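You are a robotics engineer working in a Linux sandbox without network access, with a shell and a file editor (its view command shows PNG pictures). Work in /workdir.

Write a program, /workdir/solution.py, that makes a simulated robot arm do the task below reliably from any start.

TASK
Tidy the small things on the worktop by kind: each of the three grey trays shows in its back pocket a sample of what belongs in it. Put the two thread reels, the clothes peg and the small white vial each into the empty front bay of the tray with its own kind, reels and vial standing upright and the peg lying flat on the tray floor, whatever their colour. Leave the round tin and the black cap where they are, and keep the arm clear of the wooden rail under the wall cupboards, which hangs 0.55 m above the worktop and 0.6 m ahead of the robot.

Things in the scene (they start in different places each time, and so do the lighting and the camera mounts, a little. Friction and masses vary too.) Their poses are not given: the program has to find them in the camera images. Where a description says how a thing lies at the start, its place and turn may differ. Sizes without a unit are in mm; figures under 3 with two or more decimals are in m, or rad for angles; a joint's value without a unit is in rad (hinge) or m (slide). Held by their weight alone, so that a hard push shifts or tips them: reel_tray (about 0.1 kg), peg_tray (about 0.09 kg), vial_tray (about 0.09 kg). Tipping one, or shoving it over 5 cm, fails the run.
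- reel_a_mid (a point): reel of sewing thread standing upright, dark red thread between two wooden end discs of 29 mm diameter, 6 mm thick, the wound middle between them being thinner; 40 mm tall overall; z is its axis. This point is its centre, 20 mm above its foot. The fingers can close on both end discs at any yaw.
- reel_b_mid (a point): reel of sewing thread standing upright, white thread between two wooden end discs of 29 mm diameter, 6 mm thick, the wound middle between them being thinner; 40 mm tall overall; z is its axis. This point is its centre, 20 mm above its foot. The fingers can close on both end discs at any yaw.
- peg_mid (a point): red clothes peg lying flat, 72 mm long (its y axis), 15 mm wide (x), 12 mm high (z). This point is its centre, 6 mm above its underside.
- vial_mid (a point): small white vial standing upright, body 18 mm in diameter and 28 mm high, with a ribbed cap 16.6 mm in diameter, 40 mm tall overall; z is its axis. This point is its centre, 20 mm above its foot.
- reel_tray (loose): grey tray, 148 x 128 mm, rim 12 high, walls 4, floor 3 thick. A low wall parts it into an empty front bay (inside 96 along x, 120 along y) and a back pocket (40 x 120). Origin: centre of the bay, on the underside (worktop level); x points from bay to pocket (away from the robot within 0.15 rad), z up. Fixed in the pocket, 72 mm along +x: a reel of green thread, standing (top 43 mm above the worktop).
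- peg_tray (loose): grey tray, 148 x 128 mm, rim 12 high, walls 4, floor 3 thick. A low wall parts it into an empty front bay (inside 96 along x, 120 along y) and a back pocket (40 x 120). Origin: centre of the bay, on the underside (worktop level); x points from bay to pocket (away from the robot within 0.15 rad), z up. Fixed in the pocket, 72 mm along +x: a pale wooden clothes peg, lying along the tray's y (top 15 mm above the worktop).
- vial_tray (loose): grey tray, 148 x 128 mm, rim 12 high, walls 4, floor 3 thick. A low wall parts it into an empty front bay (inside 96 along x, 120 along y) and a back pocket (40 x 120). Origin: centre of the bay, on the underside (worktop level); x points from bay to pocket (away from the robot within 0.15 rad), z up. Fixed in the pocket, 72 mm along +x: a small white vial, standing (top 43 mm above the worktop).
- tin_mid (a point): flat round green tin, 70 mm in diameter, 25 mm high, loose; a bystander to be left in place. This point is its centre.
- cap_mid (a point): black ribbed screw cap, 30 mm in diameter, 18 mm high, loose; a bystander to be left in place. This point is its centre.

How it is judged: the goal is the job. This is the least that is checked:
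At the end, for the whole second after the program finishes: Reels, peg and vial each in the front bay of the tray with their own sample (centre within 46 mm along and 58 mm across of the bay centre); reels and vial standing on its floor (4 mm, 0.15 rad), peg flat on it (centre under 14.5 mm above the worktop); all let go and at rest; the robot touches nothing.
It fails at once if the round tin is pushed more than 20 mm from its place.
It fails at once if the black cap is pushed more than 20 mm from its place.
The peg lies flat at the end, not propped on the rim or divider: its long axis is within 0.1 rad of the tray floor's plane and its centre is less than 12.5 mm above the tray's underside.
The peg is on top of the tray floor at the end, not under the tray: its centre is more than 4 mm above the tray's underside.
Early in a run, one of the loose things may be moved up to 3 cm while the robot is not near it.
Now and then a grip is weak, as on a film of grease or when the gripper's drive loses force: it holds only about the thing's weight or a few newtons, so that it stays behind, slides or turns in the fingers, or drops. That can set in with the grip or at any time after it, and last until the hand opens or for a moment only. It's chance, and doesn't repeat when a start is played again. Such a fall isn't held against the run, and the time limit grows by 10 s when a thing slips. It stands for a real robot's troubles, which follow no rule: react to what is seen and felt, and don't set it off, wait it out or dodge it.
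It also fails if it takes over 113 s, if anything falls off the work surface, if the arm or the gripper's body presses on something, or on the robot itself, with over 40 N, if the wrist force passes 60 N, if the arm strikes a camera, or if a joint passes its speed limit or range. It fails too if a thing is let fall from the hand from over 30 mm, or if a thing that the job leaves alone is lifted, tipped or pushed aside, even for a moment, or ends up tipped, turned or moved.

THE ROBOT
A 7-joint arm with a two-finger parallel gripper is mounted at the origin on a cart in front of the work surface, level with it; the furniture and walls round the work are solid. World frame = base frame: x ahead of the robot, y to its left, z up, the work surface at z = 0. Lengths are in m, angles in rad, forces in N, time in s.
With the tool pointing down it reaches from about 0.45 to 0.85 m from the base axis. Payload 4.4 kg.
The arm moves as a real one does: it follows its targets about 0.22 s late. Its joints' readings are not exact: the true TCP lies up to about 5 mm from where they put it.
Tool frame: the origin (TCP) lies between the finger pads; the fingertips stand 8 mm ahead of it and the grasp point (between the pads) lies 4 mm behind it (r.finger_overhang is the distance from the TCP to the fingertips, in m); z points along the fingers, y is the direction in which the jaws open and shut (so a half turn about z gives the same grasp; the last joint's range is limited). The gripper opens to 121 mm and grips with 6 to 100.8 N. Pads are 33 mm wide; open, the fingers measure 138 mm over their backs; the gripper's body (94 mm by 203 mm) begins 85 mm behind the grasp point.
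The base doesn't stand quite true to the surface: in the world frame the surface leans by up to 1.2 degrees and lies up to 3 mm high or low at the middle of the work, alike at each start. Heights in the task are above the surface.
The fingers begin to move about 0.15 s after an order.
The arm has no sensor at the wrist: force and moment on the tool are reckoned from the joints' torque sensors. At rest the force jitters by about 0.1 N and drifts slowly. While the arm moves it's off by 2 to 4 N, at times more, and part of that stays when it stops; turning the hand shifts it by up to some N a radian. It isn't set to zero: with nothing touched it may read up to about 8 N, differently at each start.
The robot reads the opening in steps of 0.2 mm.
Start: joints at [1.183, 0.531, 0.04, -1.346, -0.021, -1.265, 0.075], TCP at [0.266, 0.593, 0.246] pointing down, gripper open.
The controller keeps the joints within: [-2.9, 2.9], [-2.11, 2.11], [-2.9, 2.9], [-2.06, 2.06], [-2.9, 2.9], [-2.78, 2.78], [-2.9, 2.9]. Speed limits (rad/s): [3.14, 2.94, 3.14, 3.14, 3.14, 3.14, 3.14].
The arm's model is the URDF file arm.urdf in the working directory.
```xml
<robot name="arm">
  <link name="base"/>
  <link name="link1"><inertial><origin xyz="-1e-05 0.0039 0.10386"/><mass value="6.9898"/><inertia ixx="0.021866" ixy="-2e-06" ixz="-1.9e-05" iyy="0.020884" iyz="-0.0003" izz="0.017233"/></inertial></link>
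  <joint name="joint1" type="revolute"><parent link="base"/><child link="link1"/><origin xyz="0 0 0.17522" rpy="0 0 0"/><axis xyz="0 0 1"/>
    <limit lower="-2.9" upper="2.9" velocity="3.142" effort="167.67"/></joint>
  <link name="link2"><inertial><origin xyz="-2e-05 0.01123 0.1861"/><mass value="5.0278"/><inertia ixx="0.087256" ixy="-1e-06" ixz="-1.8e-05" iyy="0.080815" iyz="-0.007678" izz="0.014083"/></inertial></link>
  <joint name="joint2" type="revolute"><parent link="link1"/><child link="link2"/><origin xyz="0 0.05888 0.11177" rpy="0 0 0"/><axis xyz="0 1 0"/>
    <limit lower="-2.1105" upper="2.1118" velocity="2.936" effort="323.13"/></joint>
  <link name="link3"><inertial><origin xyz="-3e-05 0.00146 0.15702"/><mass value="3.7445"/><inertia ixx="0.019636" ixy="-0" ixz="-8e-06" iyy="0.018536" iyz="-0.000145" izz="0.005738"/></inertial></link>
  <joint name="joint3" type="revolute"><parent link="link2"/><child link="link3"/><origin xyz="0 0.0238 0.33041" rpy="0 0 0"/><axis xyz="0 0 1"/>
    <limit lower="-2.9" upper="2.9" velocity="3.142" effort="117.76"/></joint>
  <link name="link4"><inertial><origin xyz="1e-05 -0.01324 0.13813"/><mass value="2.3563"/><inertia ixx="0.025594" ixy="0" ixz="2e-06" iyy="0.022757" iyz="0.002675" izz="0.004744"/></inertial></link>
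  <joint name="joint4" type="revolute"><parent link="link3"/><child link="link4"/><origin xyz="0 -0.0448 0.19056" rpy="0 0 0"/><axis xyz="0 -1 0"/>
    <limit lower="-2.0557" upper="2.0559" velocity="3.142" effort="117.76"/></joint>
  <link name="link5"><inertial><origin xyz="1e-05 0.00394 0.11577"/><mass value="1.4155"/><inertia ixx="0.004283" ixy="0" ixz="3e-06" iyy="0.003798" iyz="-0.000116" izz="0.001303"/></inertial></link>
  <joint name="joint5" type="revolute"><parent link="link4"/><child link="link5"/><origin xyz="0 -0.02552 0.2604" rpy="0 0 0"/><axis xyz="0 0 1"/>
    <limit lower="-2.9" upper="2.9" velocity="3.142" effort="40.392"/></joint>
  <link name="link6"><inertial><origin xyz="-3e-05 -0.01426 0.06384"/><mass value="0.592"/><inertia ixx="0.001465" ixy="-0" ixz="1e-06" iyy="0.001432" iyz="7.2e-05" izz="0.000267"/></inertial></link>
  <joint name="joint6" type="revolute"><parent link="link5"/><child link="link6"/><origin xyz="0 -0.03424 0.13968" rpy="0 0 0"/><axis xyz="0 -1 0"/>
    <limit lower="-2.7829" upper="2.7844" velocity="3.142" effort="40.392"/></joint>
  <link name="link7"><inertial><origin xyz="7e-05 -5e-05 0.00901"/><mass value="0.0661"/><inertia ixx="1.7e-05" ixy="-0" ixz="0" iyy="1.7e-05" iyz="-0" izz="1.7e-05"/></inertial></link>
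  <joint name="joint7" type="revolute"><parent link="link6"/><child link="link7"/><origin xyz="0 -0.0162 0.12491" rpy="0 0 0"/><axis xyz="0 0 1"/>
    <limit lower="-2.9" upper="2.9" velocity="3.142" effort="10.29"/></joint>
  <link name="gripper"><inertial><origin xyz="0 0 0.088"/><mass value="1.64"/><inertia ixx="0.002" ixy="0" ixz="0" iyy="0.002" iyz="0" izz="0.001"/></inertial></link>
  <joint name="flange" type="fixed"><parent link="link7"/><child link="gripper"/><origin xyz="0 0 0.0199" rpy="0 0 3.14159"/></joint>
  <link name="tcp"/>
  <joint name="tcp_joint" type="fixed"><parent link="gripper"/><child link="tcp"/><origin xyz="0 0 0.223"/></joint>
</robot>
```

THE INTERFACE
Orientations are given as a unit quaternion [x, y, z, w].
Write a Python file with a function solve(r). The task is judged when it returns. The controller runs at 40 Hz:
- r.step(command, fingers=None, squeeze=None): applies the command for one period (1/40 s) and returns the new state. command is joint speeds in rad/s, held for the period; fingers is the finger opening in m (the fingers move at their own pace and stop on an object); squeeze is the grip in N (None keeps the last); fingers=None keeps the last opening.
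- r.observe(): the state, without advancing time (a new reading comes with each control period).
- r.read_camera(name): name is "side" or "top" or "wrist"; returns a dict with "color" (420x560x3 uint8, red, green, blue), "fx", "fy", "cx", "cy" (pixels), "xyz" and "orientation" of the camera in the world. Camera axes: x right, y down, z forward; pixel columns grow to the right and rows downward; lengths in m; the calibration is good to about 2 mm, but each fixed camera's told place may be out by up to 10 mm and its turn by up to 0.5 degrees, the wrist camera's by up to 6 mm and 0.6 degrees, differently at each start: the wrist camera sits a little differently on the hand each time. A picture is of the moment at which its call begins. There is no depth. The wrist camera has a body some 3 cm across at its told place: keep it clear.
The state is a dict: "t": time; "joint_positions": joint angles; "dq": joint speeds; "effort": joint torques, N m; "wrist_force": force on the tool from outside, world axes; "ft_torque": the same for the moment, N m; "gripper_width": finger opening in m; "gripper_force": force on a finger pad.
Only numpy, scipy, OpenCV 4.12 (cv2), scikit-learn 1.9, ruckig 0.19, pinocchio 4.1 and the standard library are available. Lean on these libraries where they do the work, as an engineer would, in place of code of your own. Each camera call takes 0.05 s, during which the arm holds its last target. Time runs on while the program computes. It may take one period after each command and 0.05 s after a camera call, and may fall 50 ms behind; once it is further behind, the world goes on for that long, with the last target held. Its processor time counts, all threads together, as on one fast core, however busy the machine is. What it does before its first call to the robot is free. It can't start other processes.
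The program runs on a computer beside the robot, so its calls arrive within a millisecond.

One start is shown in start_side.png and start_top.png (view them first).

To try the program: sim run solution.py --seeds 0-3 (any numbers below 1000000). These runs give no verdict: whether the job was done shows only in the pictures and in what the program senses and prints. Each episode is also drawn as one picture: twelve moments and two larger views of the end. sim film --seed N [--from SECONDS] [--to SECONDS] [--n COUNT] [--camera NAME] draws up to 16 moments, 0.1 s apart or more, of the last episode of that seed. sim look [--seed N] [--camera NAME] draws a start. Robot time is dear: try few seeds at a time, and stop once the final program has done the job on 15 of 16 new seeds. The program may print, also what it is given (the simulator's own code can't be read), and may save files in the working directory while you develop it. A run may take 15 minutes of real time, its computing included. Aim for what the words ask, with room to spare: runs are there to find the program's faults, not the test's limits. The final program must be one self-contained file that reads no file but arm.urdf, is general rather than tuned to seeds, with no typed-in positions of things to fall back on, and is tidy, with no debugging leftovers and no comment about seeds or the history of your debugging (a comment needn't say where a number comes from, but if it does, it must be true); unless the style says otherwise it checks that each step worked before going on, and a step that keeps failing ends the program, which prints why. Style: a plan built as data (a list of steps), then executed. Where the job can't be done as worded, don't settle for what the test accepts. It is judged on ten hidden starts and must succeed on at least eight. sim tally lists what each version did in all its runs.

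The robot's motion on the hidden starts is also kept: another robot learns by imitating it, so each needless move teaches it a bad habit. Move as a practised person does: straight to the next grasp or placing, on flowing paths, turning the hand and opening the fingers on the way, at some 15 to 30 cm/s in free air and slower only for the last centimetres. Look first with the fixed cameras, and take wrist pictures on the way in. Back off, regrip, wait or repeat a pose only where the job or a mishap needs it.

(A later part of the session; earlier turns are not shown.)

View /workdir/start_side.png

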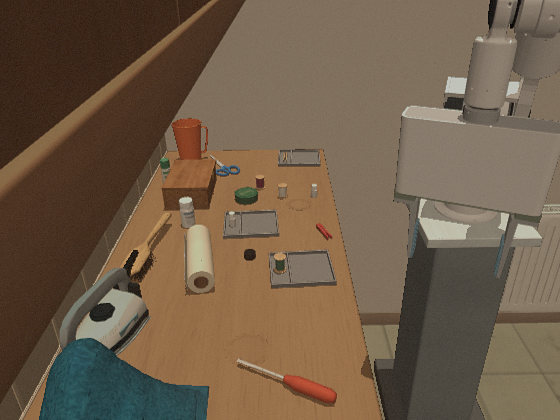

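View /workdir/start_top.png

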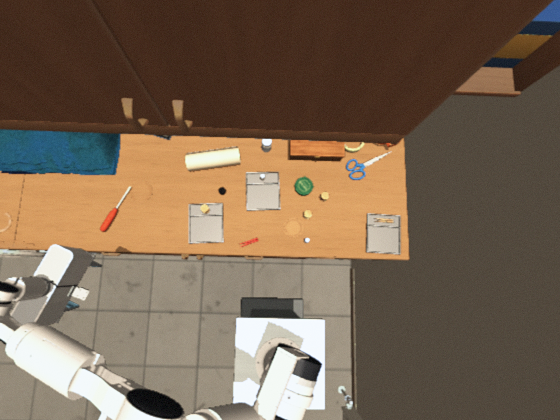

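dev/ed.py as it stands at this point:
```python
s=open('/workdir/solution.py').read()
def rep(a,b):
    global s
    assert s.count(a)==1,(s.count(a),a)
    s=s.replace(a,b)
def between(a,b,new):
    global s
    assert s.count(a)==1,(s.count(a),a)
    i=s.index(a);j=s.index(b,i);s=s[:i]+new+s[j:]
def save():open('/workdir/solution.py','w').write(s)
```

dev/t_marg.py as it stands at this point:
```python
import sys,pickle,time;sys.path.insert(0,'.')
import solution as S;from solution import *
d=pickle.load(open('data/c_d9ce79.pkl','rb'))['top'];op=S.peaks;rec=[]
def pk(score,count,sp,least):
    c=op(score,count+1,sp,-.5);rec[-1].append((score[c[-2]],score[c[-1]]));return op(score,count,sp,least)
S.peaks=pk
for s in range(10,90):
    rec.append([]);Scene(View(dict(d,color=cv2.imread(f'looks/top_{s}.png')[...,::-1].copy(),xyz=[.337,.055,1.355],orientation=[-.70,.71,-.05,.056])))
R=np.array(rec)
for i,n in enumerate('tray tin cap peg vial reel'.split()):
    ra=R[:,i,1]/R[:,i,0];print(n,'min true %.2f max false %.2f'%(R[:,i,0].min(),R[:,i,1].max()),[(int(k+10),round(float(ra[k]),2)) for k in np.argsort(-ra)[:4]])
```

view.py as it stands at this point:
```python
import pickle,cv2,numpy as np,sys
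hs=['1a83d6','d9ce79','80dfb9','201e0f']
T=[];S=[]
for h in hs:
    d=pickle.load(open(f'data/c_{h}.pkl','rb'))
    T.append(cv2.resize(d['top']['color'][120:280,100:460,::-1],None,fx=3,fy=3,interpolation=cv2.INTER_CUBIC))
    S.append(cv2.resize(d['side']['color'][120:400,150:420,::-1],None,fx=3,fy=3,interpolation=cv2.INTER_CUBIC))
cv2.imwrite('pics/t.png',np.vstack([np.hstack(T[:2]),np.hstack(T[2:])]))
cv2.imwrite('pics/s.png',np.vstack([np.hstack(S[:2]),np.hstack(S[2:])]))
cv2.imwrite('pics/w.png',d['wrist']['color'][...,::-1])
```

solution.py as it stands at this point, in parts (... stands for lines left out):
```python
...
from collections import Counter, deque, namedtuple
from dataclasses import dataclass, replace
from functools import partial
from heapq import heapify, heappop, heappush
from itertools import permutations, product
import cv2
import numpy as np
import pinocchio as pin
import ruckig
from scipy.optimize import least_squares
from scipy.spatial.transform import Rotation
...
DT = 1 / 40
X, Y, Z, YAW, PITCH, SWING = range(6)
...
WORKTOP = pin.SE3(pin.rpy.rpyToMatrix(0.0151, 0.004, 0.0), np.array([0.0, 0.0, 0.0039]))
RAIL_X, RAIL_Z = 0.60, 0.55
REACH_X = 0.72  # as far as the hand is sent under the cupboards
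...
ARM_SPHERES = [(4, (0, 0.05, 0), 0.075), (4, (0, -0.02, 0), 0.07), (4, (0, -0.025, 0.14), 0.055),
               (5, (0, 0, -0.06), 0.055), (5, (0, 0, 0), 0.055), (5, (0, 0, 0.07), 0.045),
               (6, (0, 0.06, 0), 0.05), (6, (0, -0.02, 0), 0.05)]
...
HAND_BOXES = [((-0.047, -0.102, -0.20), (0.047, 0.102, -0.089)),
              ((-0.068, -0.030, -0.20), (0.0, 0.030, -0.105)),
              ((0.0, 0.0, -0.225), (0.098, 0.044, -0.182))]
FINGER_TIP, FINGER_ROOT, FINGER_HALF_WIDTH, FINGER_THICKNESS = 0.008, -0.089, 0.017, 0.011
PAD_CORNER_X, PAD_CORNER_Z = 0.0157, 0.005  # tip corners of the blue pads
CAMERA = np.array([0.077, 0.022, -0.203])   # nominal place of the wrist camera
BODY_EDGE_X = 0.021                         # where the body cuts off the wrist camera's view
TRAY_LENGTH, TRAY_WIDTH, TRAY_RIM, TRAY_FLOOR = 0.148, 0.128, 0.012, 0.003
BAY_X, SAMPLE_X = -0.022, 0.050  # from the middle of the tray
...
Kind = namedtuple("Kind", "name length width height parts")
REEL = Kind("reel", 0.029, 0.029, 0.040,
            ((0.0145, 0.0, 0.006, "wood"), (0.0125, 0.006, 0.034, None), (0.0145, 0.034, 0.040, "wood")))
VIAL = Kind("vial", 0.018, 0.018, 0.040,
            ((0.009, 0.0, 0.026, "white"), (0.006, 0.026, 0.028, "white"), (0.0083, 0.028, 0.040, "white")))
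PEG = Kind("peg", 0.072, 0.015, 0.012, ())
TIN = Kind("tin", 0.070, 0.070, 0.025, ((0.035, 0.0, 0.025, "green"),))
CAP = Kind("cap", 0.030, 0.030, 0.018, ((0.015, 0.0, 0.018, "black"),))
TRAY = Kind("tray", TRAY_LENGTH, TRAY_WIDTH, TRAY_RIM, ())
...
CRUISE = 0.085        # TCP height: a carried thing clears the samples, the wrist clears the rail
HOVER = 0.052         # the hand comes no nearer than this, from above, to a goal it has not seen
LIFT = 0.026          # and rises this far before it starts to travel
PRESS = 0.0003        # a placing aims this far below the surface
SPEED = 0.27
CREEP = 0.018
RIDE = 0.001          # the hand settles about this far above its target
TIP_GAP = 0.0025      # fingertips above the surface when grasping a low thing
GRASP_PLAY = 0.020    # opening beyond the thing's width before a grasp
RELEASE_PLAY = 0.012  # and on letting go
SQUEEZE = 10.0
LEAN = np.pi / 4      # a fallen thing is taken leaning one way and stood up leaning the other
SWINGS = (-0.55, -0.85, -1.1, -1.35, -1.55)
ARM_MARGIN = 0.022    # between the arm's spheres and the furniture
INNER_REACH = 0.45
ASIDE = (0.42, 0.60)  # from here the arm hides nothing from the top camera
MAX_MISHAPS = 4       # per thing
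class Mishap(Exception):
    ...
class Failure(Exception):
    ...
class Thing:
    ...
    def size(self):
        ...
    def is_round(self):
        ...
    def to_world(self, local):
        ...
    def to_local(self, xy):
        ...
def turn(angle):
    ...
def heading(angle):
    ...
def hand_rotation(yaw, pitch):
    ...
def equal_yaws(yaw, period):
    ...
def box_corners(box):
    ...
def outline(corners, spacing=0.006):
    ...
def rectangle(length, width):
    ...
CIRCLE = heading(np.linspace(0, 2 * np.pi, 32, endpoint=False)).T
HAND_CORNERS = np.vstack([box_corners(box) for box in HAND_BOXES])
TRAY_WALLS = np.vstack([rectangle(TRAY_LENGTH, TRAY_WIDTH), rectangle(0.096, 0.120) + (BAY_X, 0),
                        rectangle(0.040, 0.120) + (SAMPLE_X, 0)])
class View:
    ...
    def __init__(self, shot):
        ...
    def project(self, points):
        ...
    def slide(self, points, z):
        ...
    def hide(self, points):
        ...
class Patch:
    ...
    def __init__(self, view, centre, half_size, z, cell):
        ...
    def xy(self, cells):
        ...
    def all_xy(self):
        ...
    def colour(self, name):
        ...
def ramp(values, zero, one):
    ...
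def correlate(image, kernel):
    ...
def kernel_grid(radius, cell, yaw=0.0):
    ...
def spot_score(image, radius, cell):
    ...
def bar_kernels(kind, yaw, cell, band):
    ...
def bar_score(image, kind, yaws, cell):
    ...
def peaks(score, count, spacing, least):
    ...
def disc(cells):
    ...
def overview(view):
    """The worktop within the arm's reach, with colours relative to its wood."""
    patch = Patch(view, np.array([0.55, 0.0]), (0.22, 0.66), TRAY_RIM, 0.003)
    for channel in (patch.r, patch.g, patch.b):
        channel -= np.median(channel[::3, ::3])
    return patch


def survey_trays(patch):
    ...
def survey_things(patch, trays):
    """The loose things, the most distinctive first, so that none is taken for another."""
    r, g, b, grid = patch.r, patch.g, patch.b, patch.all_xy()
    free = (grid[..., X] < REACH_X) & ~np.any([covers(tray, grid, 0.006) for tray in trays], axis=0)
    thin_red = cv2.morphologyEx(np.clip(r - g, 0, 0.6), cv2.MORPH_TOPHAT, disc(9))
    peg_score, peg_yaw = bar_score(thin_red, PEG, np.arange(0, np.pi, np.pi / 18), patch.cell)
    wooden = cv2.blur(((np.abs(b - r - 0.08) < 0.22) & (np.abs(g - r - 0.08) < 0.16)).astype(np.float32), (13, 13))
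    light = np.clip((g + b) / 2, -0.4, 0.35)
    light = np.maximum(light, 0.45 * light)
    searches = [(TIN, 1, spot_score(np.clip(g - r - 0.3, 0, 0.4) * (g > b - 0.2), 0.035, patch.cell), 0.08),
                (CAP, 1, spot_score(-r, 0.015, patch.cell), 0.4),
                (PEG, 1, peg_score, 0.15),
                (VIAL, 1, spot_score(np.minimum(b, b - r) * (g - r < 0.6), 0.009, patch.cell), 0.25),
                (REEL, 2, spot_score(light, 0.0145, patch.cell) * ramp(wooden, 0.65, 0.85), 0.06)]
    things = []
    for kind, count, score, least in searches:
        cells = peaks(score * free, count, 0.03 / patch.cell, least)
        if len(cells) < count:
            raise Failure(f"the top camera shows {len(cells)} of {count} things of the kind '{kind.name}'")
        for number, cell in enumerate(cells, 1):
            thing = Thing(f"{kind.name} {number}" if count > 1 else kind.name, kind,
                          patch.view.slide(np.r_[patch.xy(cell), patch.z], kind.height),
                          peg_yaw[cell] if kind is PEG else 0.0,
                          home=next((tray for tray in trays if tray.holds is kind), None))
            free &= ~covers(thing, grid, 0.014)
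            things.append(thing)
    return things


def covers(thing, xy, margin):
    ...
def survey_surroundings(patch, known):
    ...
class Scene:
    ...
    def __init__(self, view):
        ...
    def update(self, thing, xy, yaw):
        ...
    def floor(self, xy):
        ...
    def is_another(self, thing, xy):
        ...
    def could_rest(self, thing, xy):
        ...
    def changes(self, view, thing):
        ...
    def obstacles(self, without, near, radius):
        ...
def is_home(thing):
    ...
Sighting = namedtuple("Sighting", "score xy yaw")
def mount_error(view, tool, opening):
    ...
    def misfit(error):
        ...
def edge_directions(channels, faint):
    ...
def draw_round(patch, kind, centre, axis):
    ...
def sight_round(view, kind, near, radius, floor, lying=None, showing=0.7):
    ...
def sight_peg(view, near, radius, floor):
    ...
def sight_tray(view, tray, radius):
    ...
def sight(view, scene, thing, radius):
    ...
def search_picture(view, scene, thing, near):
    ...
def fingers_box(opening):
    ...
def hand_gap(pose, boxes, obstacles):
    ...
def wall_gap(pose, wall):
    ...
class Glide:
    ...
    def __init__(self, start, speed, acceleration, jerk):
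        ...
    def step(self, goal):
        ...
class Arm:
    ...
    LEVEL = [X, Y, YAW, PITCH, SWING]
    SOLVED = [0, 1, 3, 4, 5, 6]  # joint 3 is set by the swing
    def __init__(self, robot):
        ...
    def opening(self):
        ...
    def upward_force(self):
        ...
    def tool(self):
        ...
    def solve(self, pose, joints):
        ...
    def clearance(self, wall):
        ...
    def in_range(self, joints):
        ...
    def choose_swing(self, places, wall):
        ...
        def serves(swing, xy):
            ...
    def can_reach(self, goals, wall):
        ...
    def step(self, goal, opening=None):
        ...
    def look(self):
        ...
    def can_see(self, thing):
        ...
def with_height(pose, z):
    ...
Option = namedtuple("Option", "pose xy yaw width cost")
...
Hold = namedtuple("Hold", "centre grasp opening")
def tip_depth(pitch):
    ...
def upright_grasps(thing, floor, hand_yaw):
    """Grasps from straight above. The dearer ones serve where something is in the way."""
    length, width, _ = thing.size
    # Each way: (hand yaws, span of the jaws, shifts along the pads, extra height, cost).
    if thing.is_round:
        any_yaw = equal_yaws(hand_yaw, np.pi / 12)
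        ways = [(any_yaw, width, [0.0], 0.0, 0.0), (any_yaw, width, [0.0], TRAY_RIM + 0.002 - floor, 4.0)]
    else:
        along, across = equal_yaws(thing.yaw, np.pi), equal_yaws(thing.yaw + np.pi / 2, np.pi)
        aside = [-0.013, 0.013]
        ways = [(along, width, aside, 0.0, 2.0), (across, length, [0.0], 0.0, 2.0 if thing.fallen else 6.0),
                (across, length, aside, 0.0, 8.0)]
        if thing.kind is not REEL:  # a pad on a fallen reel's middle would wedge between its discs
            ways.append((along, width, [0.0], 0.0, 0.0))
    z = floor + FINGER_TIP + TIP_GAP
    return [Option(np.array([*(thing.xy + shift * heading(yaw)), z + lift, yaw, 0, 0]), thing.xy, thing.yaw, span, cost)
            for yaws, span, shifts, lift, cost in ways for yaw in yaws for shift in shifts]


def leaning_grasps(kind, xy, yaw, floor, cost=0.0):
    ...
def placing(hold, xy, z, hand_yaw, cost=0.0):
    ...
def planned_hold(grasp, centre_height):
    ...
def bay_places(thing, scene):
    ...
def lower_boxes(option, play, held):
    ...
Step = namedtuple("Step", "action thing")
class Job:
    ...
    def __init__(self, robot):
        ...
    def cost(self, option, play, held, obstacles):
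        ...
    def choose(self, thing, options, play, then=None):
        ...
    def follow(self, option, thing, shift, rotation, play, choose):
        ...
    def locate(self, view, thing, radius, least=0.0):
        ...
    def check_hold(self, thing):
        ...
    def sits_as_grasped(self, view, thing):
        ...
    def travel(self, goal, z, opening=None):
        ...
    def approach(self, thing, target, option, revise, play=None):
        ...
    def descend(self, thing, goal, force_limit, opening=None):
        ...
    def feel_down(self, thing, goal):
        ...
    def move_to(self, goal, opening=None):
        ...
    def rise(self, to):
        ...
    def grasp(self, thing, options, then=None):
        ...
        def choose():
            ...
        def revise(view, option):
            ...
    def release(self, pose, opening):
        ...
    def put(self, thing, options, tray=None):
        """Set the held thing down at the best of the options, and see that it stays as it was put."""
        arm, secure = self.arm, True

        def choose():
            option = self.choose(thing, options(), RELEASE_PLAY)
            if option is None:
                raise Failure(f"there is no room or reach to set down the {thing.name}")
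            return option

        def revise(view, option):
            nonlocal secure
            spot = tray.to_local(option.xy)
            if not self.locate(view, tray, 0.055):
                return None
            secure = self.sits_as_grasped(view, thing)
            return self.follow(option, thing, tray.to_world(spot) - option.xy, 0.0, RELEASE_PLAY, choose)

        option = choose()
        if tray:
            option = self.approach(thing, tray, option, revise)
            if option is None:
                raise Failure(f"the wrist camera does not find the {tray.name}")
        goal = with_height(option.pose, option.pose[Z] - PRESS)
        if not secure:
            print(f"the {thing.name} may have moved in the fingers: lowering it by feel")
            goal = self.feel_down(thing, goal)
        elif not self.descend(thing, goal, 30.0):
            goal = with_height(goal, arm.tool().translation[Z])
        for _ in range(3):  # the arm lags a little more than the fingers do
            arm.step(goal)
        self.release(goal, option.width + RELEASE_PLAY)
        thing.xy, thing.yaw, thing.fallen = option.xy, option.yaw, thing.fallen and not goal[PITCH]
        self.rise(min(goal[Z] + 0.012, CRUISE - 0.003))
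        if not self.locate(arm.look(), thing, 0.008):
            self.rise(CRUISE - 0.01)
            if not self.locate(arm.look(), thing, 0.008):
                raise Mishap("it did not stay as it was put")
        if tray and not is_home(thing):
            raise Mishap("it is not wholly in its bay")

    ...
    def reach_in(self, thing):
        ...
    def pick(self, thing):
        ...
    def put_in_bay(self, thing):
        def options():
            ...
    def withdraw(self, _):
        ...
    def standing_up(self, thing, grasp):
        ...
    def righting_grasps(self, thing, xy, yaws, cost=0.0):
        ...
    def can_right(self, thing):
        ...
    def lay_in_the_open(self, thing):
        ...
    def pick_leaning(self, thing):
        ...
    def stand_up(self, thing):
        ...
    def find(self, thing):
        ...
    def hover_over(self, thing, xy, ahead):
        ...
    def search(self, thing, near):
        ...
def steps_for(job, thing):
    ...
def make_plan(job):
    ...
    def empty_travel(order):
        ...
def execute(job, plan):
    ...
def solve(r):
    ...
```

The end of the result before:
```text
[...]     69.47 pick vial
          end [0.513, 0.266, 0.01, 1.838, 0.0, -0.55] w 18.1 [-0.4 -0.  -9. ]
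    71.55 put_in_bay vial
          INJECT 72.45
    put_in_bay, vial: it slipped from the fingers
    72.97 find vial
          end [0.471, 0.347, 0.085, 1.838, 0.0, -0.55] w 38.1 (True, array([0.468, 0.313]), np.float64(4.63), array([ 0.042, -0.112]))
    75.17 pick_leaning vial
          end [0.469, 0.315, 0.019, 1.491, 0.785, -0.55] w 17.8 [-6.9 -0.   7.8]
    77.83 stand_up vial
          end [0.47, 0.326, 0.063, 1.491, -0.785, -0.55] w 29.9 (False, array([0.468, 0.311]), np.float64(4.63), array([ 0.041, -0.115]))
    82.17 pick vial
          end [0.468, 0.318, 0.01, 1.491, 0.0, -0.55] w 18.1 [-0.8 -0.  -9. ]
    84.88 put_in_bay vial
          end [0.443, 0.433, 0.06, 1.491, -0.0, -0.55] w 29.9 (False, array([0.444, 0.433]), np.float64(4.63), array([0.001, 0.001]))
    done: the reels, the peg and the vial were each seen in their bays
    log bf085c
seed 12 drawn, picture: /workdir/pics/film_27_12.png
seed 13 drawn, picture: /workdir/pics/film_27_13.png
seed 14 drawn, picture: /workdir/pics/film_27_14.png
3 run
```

```bash
cd /workdir; python3 - <<'E'
import sys;sys.path.insert(0,'dev')
from ed import *
between('''    # Each way: (hand''','''    z = floor + FINGER_TIP + TIP_GAP''','''    over_rim = TRAY_RIM + 0.002 - floor
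    # Each way: (hand yaws, span of the jaws, shifts along the pads, extra height, cost).
    if thing.is_round:
        any_yaw = equal_yaws(hand_yaw, np.pi / 12)
        ways = [(any_yaw, width, [0.0], 0.0, 0.0), (any_yaw, width, [0.0], over_rim, 4.0)]
    else:
        along, across = equal_yaws(thing.yaw, np.pi), equal_yaws(thing.yaw + np.pi / 2, np.pi)
        aside = [-0.013, 0.013]
        ways = [(along, width, aside, 0.0, 2.0), (across, length, [0.0], 0.0, 2.0 if thing.fallen else 6.0),
                (across, length, aside, 0.0, 8.0)]
        if thing.kind is REEL:  # never by its middle: a pad would wedge between the discs
            ways.append((across, length, [0.0, -0.007, 0.007, *aside], over_rim, 8.0))
        else:
            ways.append((along, width, [0.0], 0.0, 0.0))
''')
rep('''        if not self.locate(arm.look(), thing, 0.008):
            self.rise(CRUISE - 0.01)
            if not self.locate(arm.look(), thing, 0.008):''','''        if not self.locate(arm.look(), thing, 0.012, least=0.4):
            self.rise(CRUISE - 0.01)
            if not self.locate(arm.look(), thing, 0.012, least=0.4):''')
save()
E
for s in $(seq 90 189); do p=$(sim look --seed $s --camera top | awk '{print $2}'); mv $p looks/top_$s.png; done
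sed -i 's/range(10,90)/range(10,190)/; s/\[:4\]/[:8]/' dev/t_marg.py; python3 dev/t_marg.py; python3 dev/mock.py 10 190 > mock.txt; grep -vc " dq " mock.txt; grep -v " dq " -A1 mock.txt; awk '/ dq /{ if ($9<5 || $11<19 || $5>1.9 || $7>30) print}' mock.txt
```

```text
0
35 t 20.6 dq 1.3 cpu 5 gap 5 wall 18 [1.1 1.1 1.1 0.  0.  0.  0.3 0.3] [-1.1 -1.1 -1.1 -1.1 -1.1 -1.1 -1.1 -1.1]
58 t 22.8 dq 2.0 cpu 8 gap 14 wall 41 [2.3 2.  1.5 1.2 1.2 1.5 1.5 1.5] [-1.35 -1.35 -1.35 -1.35 -1.35 -1.35 -1.35 -1.35]
89 t 20.7 dq 1.4 cpu 4 gap 4 wall 27 [ 1.6  1.6  1.3 -0.3 -0.3 -0.  -0.  -0. ] [-1.35 -1.35 -1.35 -1.35 -1.35 -1.35 -1.35 -1.35]
Traceback (most recent call last):
  File "/workdir/dev/t_marg.py", line 8, in <module>
    rec.append([]);Scene(View(dict(d,color=cv2.imread(f'looks/top_{s}.png')[...,::-1].copy(),xyz=[.337,.055,1.355],orientation=[-.70,.71,-.05,.056])))
                   ~~~~~^^^^^^^^^^^^^^^^^^^^^^^^^^^^^^^^^^^^^^^^^^^^^^^^^^^^^^^^^^^^^^^^^^^^^^^^^^^^^^^^^^^^^^^^^^^^^^^^^^^^^^^^^^^^^^^^^^^^^^^^^^^^^^
  File "/workdir/solution.py", line 366, in __init__
    self.things = survey_things(self.first_look, self.trays)
                  ~~~~~~~~~~~~~^^^^^^^^^^^^^^^^^^^^^^^^^^^^^
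  File "/workdir/solution.py", line 326, in survey_things
    raise Failure(f"the top camera shows {len(cells)} of {count} things of the kind '{kind.name}'")
solution.Failure: the top camera shows 0 of 2 things of the kind 'reel'
Traceback (most recent call last):
  File "/workdir/dev/mock.py", line 23, in <module>
    m=Mock(seed);j=Job(m);out=[];od=Job.descend
                   ~~~^^^
  File "/workdir/solution.py", line 867, in __init__
    self.scene = Scene(View(robot.read_camera("top")))
                 ~~~~~^^^^^^^^^^^^^^^^^^^^^^^^^^^^^^^^
  File "/workdir/solution.py", line 366, in __init__
    self.things = survey_things(self.first_look, self.trays)
                  ~~~~~~~~~~~~~^^^^^^^^^^^^^^^^^^^^^^^^^^^^^
  File "/workdir/solution.py", line 326, in survey_things
    raise Failure(f"the top camera shows {len(cells)} of {count} things of the kind '{kind.name}'")
solution.Failure: the top camera shows 0 of 2 things of the kind 'reel'
```

```bash
cd /workdir; cat > dev/t_marg.py <<'E'
import sys,pickle,time;sys.path.insert(0,'.')
import solution as S;from solution import *
d=pickle.load(open('data/c_d9ce79.pkl','rb'))['top'];op=S.peaks;rec=[];cells=[];P=[]
def pk(score,count,sp,least):
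    c=op(score,count+1,sp,-.5);rec[-1].append((score[c[-2]],score[c[-1]]));cells[-1].append(c);return c[:-1]
S.peaks=pk;N=int(sys.argv[1]) if sys.argv[1:] else 190
for s in range(10,N):
    rec.append([]);cells.append([]);P.append(Scene(View(dict(d,color=cv2.imread(f'looks/top_{s}.png')[...,::-1].copy(),xyz=[.345,.055,1.355],orientation=[-.70,.71,-.05,.056]))))
R=np.array(rec);bad=[]
for i,n in enumerate('tray tin cap peg vial reel'.split()):
    ra=R[:,i,1]/R[:,i,0];print(n,'min true %.2f max false %.2f'%(R[:,i,0].min(),R[:,i,1].max()),[(int(k+10),round(float(ra[k]),2),round(float(R[k,i,0]),2)) for k in np.argsort(-ra)[:6]])
    bad+=[(k,i) for k in np.argsort(-ra)[:[0,0,1,1,2,6][i]]]
I=[]
for k,i in bad:
    p=P[k].first_look;im=cv2.resize(p.view.rgb[125:275,100:440,::-1],None,fx=2.8,fy=2.8,interpolation=cv2.INTER_CUBIC)
    for n,c in enumerate(cells[k][i]):cv2.circle(im,tuple(((p.view.project(np.r_[p.xy(c),p.z])-(99.5,124.5))*2.8).astype(int)),22,(0,0,255) if n==len(cells[k][i])-1 else (0,255,0),1)
    cv2.putText(im,str(k+10),(5,20),0,.7,(255,255,255));I.append(im)
cv2.imwrite('pics/t.png',np.vstack([np.hstack(I[i:i+2]) for i in range(0,10,2)]))
print('wallgap',np.sort([min(t.xy[1] for t in s.trays)-s.wall for s in P])[[0,1,2,-2,-1]],'wall',np.sort([s.wall for s in P])[[0,1,2,-2,-1]])
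E
python3 dev/t_marg.py
```

View /workdir/pics/t.png

```text
tray min true 0.69 max false 0.35 [(134, 0.46, 0.75), (62, 0.45, 0.78), (129, 0.45, 0.78), (109, 0.44, 0.8), (14, 0.44, 0.77), (84, 0.44, 0.78)]
tin min true 0.15 max false 0.00 [(158, 0.0, 0.23), (62, 0.0, 0.36), (135, 0.0, 0.3), (76, 0.0, 0.36), (110, 0.0, 0.37), (49, 0.0, 0.31)]
cap min true 0.52 max false 0.65 [(146, 0.69, 0.95), (30, 0.59, 1.09), (177, 0.57, 0.52), (84, 0.55, 0.86), (135, 0.53, 0.97), (97, 0.51, 0.84)]
peg min true 0.30 max false 0.26 [(71, 0.67, 0.3), (36, 0.64, 0.36), (173, 0.64, 0.32), (125, 0.63, 0.33), (79, 0.63, 0.38), (150, 0.63, 0.38)]
vial min true 0.46 max false 0.45 [(76, 0.74, 0.5), (94, 0.71, 0.62), (106, 0.71, 0.51), (132, 0.7, 0.61), (102, 0.69, 0.47), (20, 0.67, 0.54)]
reel min true -0.00 max false 0.13 [(70, 0.93, 0.12), (97, 0.58, 0.04), (71, 0.57, 0.21), (21, 0.57, 0.2), (148, 0.57, 0.19), (65, 0.56, 0.2)]
wallgap [0.09468015 0.09505641 0.09513704 0.26308329 0.27811016] wall [-0.51221767 -0.50919079 -0.50919079 -0.45168015 -0.44562639]
/workdir/dev/t_marg.py:11: RuntimeWarning: invalid value encountered in divide
  ra=R[:,i,1]/R[:,i,0];print(n,'min true %.2f max false %.2f'%(R[:,i,0].min(),R[:,i,1].max()),[(int(k+10),round(float(ra[k]),2),round(float(R[k,i,0]),2)) for k in np.argsort(-ra)[:6]])
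```

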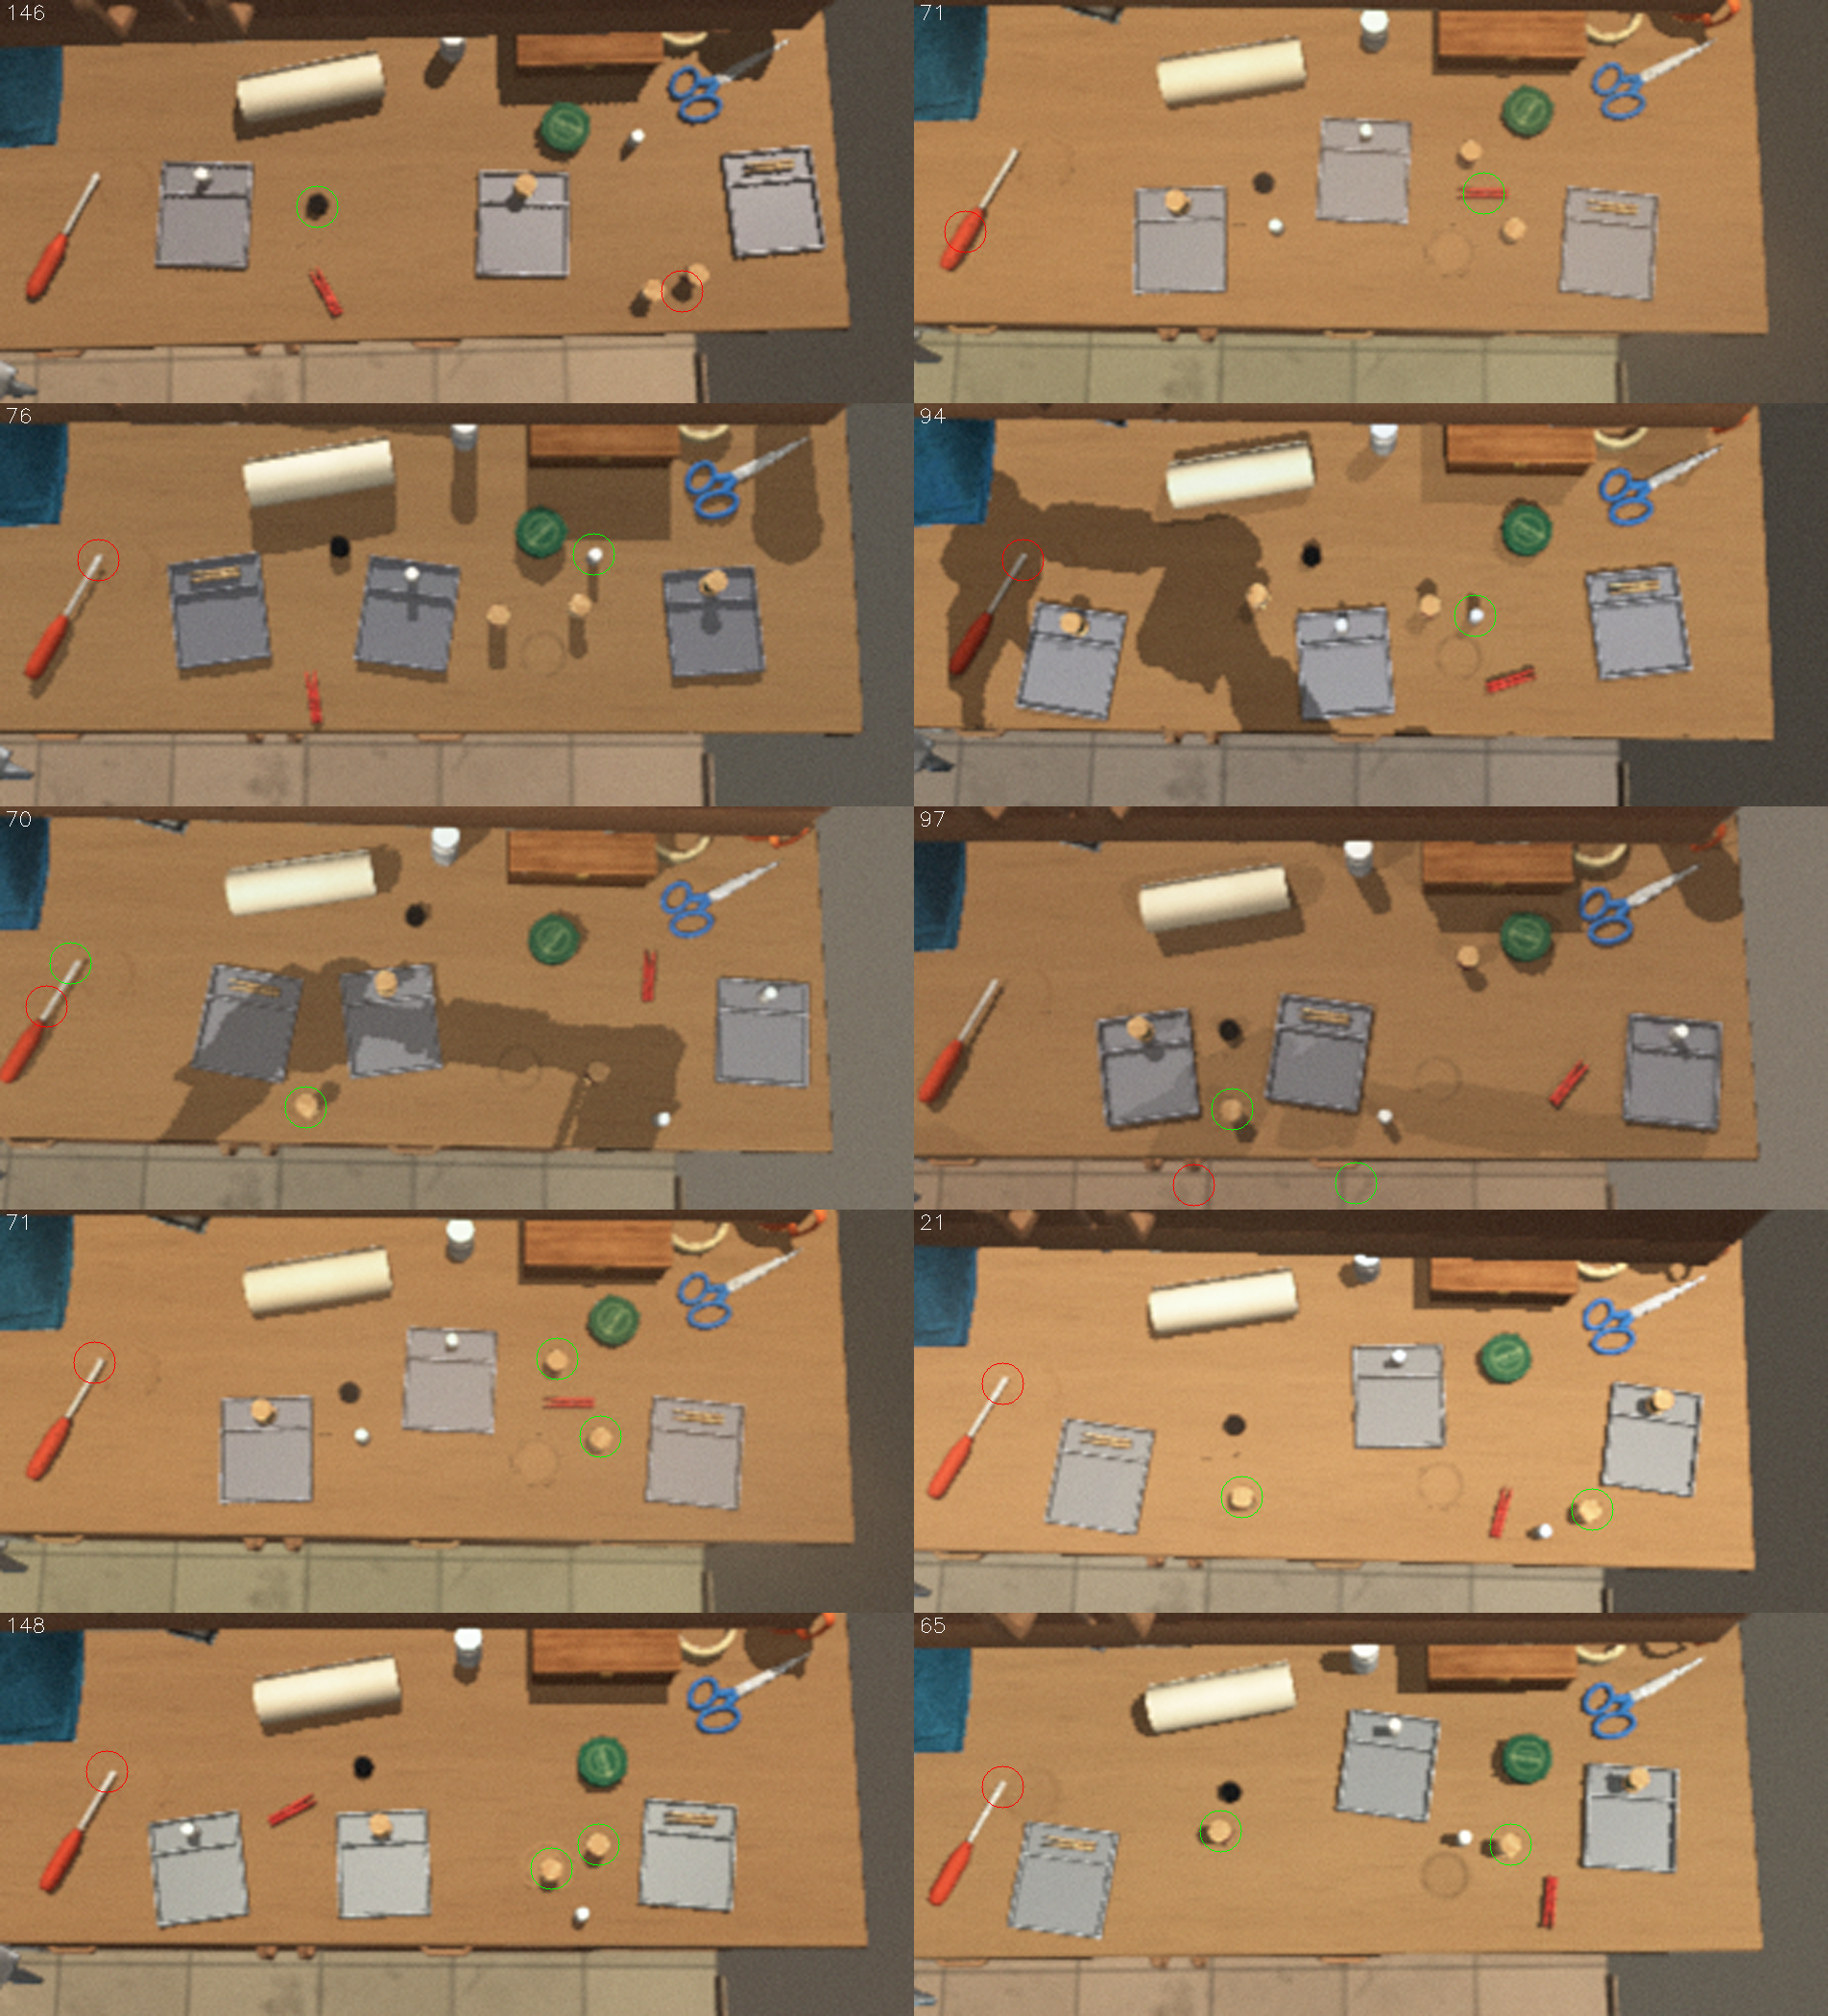

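```bash
cd /workdir; python3 - <<'E'
import sys;sys.path.insert(0,'dev')
from ed import *
rep('''    for channel in (patch.r, patch.g, patch.b):
        channel -= np.median(channel[::3, ::3])
''','''    r, g, b = (channel[::3, ::3] for channel in (patch.r, patch.g, patch.b))
    wood = np.abs(r - b - np.percentile(r - b, 65)) < 0.12
    level = np.median(r[wood])
    patch.r, patch.g, patch.b = (patch.r - level, patch.g - level - np.median((g - r)[wood]),
                                 patch.b - level - np.median((b - r)[wood]))
''')
between('''    wooden = cv2.blur(''','''    searches = ''','''    wood = ((np.abs(b - r - 0.1) < 0.25) & (np.abs(g - r - 0.05) < 0.2)).astype(np.float32)
    wooden = ramp(cv2.blur(wood, (5, 5)), 0.6, 0.9) * ramp(cv2.blur(wood, (13, 13)), 0.65, 0.85)
    light = np.clip((g + b) / 2, -1.0, 0.35)
    shade = cv2.medianBlur((100 * np.maximum(-light, 0)).astype(np.uint8), 21) / 100
    light = np.clip(light + 0.8 * shade, -0.1, 0.35)
''')
rep("spot_score(light, 0.0145, patch.cell) * ramp(wooden, 0.65, 0.85), 0.06)","spot_score(light, 0.0145, patch.cell) * wooden, 0.05)")
rep("spot_score(-r, 0.015, patch.cell), 0.4)","spot_score(-r, 0.015, patch.cell), 0.25)")
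rep("0.035, patch.cell), 0.08)","0.035, patch.cell), 0.03)")
save()
E
sed -i 's/ra=R\[:,i,1\]\/R\[:,i,0\]/ra=(R[:,i,1]+1e-6)\/(R[:,i,0]+1e-6)/; s/\[0,0,1,1,2,6\]/[0,0,0,0,0,10]/' dev/t_marg.py; python3 dev/t_marg.py
```

View /workdir/pics/t.png

```text
tray min true 0.67 max false 0.36 [(134, 0.48, 0.74), (62, 0.47, 0.76), (129, 0.46, 0.77), (164, 0.46, 0.75), (84, 0.46, 0.77), (109, 0.45, 0.79)]
tin min true 0.17 max false 0.00 [(62, 0.0, 0.36), (76, 0.0, 0.37), (110, 0.0, 0.37), (49, 0.0, 0.32), (147, 0.0, 0.37), (181, 0.0, 0.37)]
cap min true 0.52 max false 0.65 [(146, 0.69, 0.95), (30, 0.59, 1.09), (177, 0.57, 0.52), (84, 0.55, 0.86), (135, 0.53, 0.97), (97, 0.51, 0.84)]
peg min true 0.29 max false 0.26 [(71, 0.7, 0.3), (125, 0.64, 0.34), (36, 0.64, 0.36), (79, 0.63, 0.39), (150, 0.63, 0.38), (134, 0.62, 0.37)]
vial min true 0.47 max false 0.45 [(76, 0.74, 0.51), (132, 0.69, 0.62), (102, 0.69, 0.48), (141, 0.67, 0.53), (20, 0.66, 0.54), (94, 0.66, 0.67)]
reel min true 0.19 max false 0.24 [(185, 0.97, 0.21), (15, 0.97, 0.22), (94, 0.9, 0.27), (49, 0.89, 0.25), (136, 0.88, 0.23), (154, 0.86, 0.23)]
wallgap [0.09468015 0.0948414  0.09505641 0.26308329 0.27811016] wall [-0.51221767 -0.50919079 -0.50919079 -0.45168015 -0.44562639]
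```

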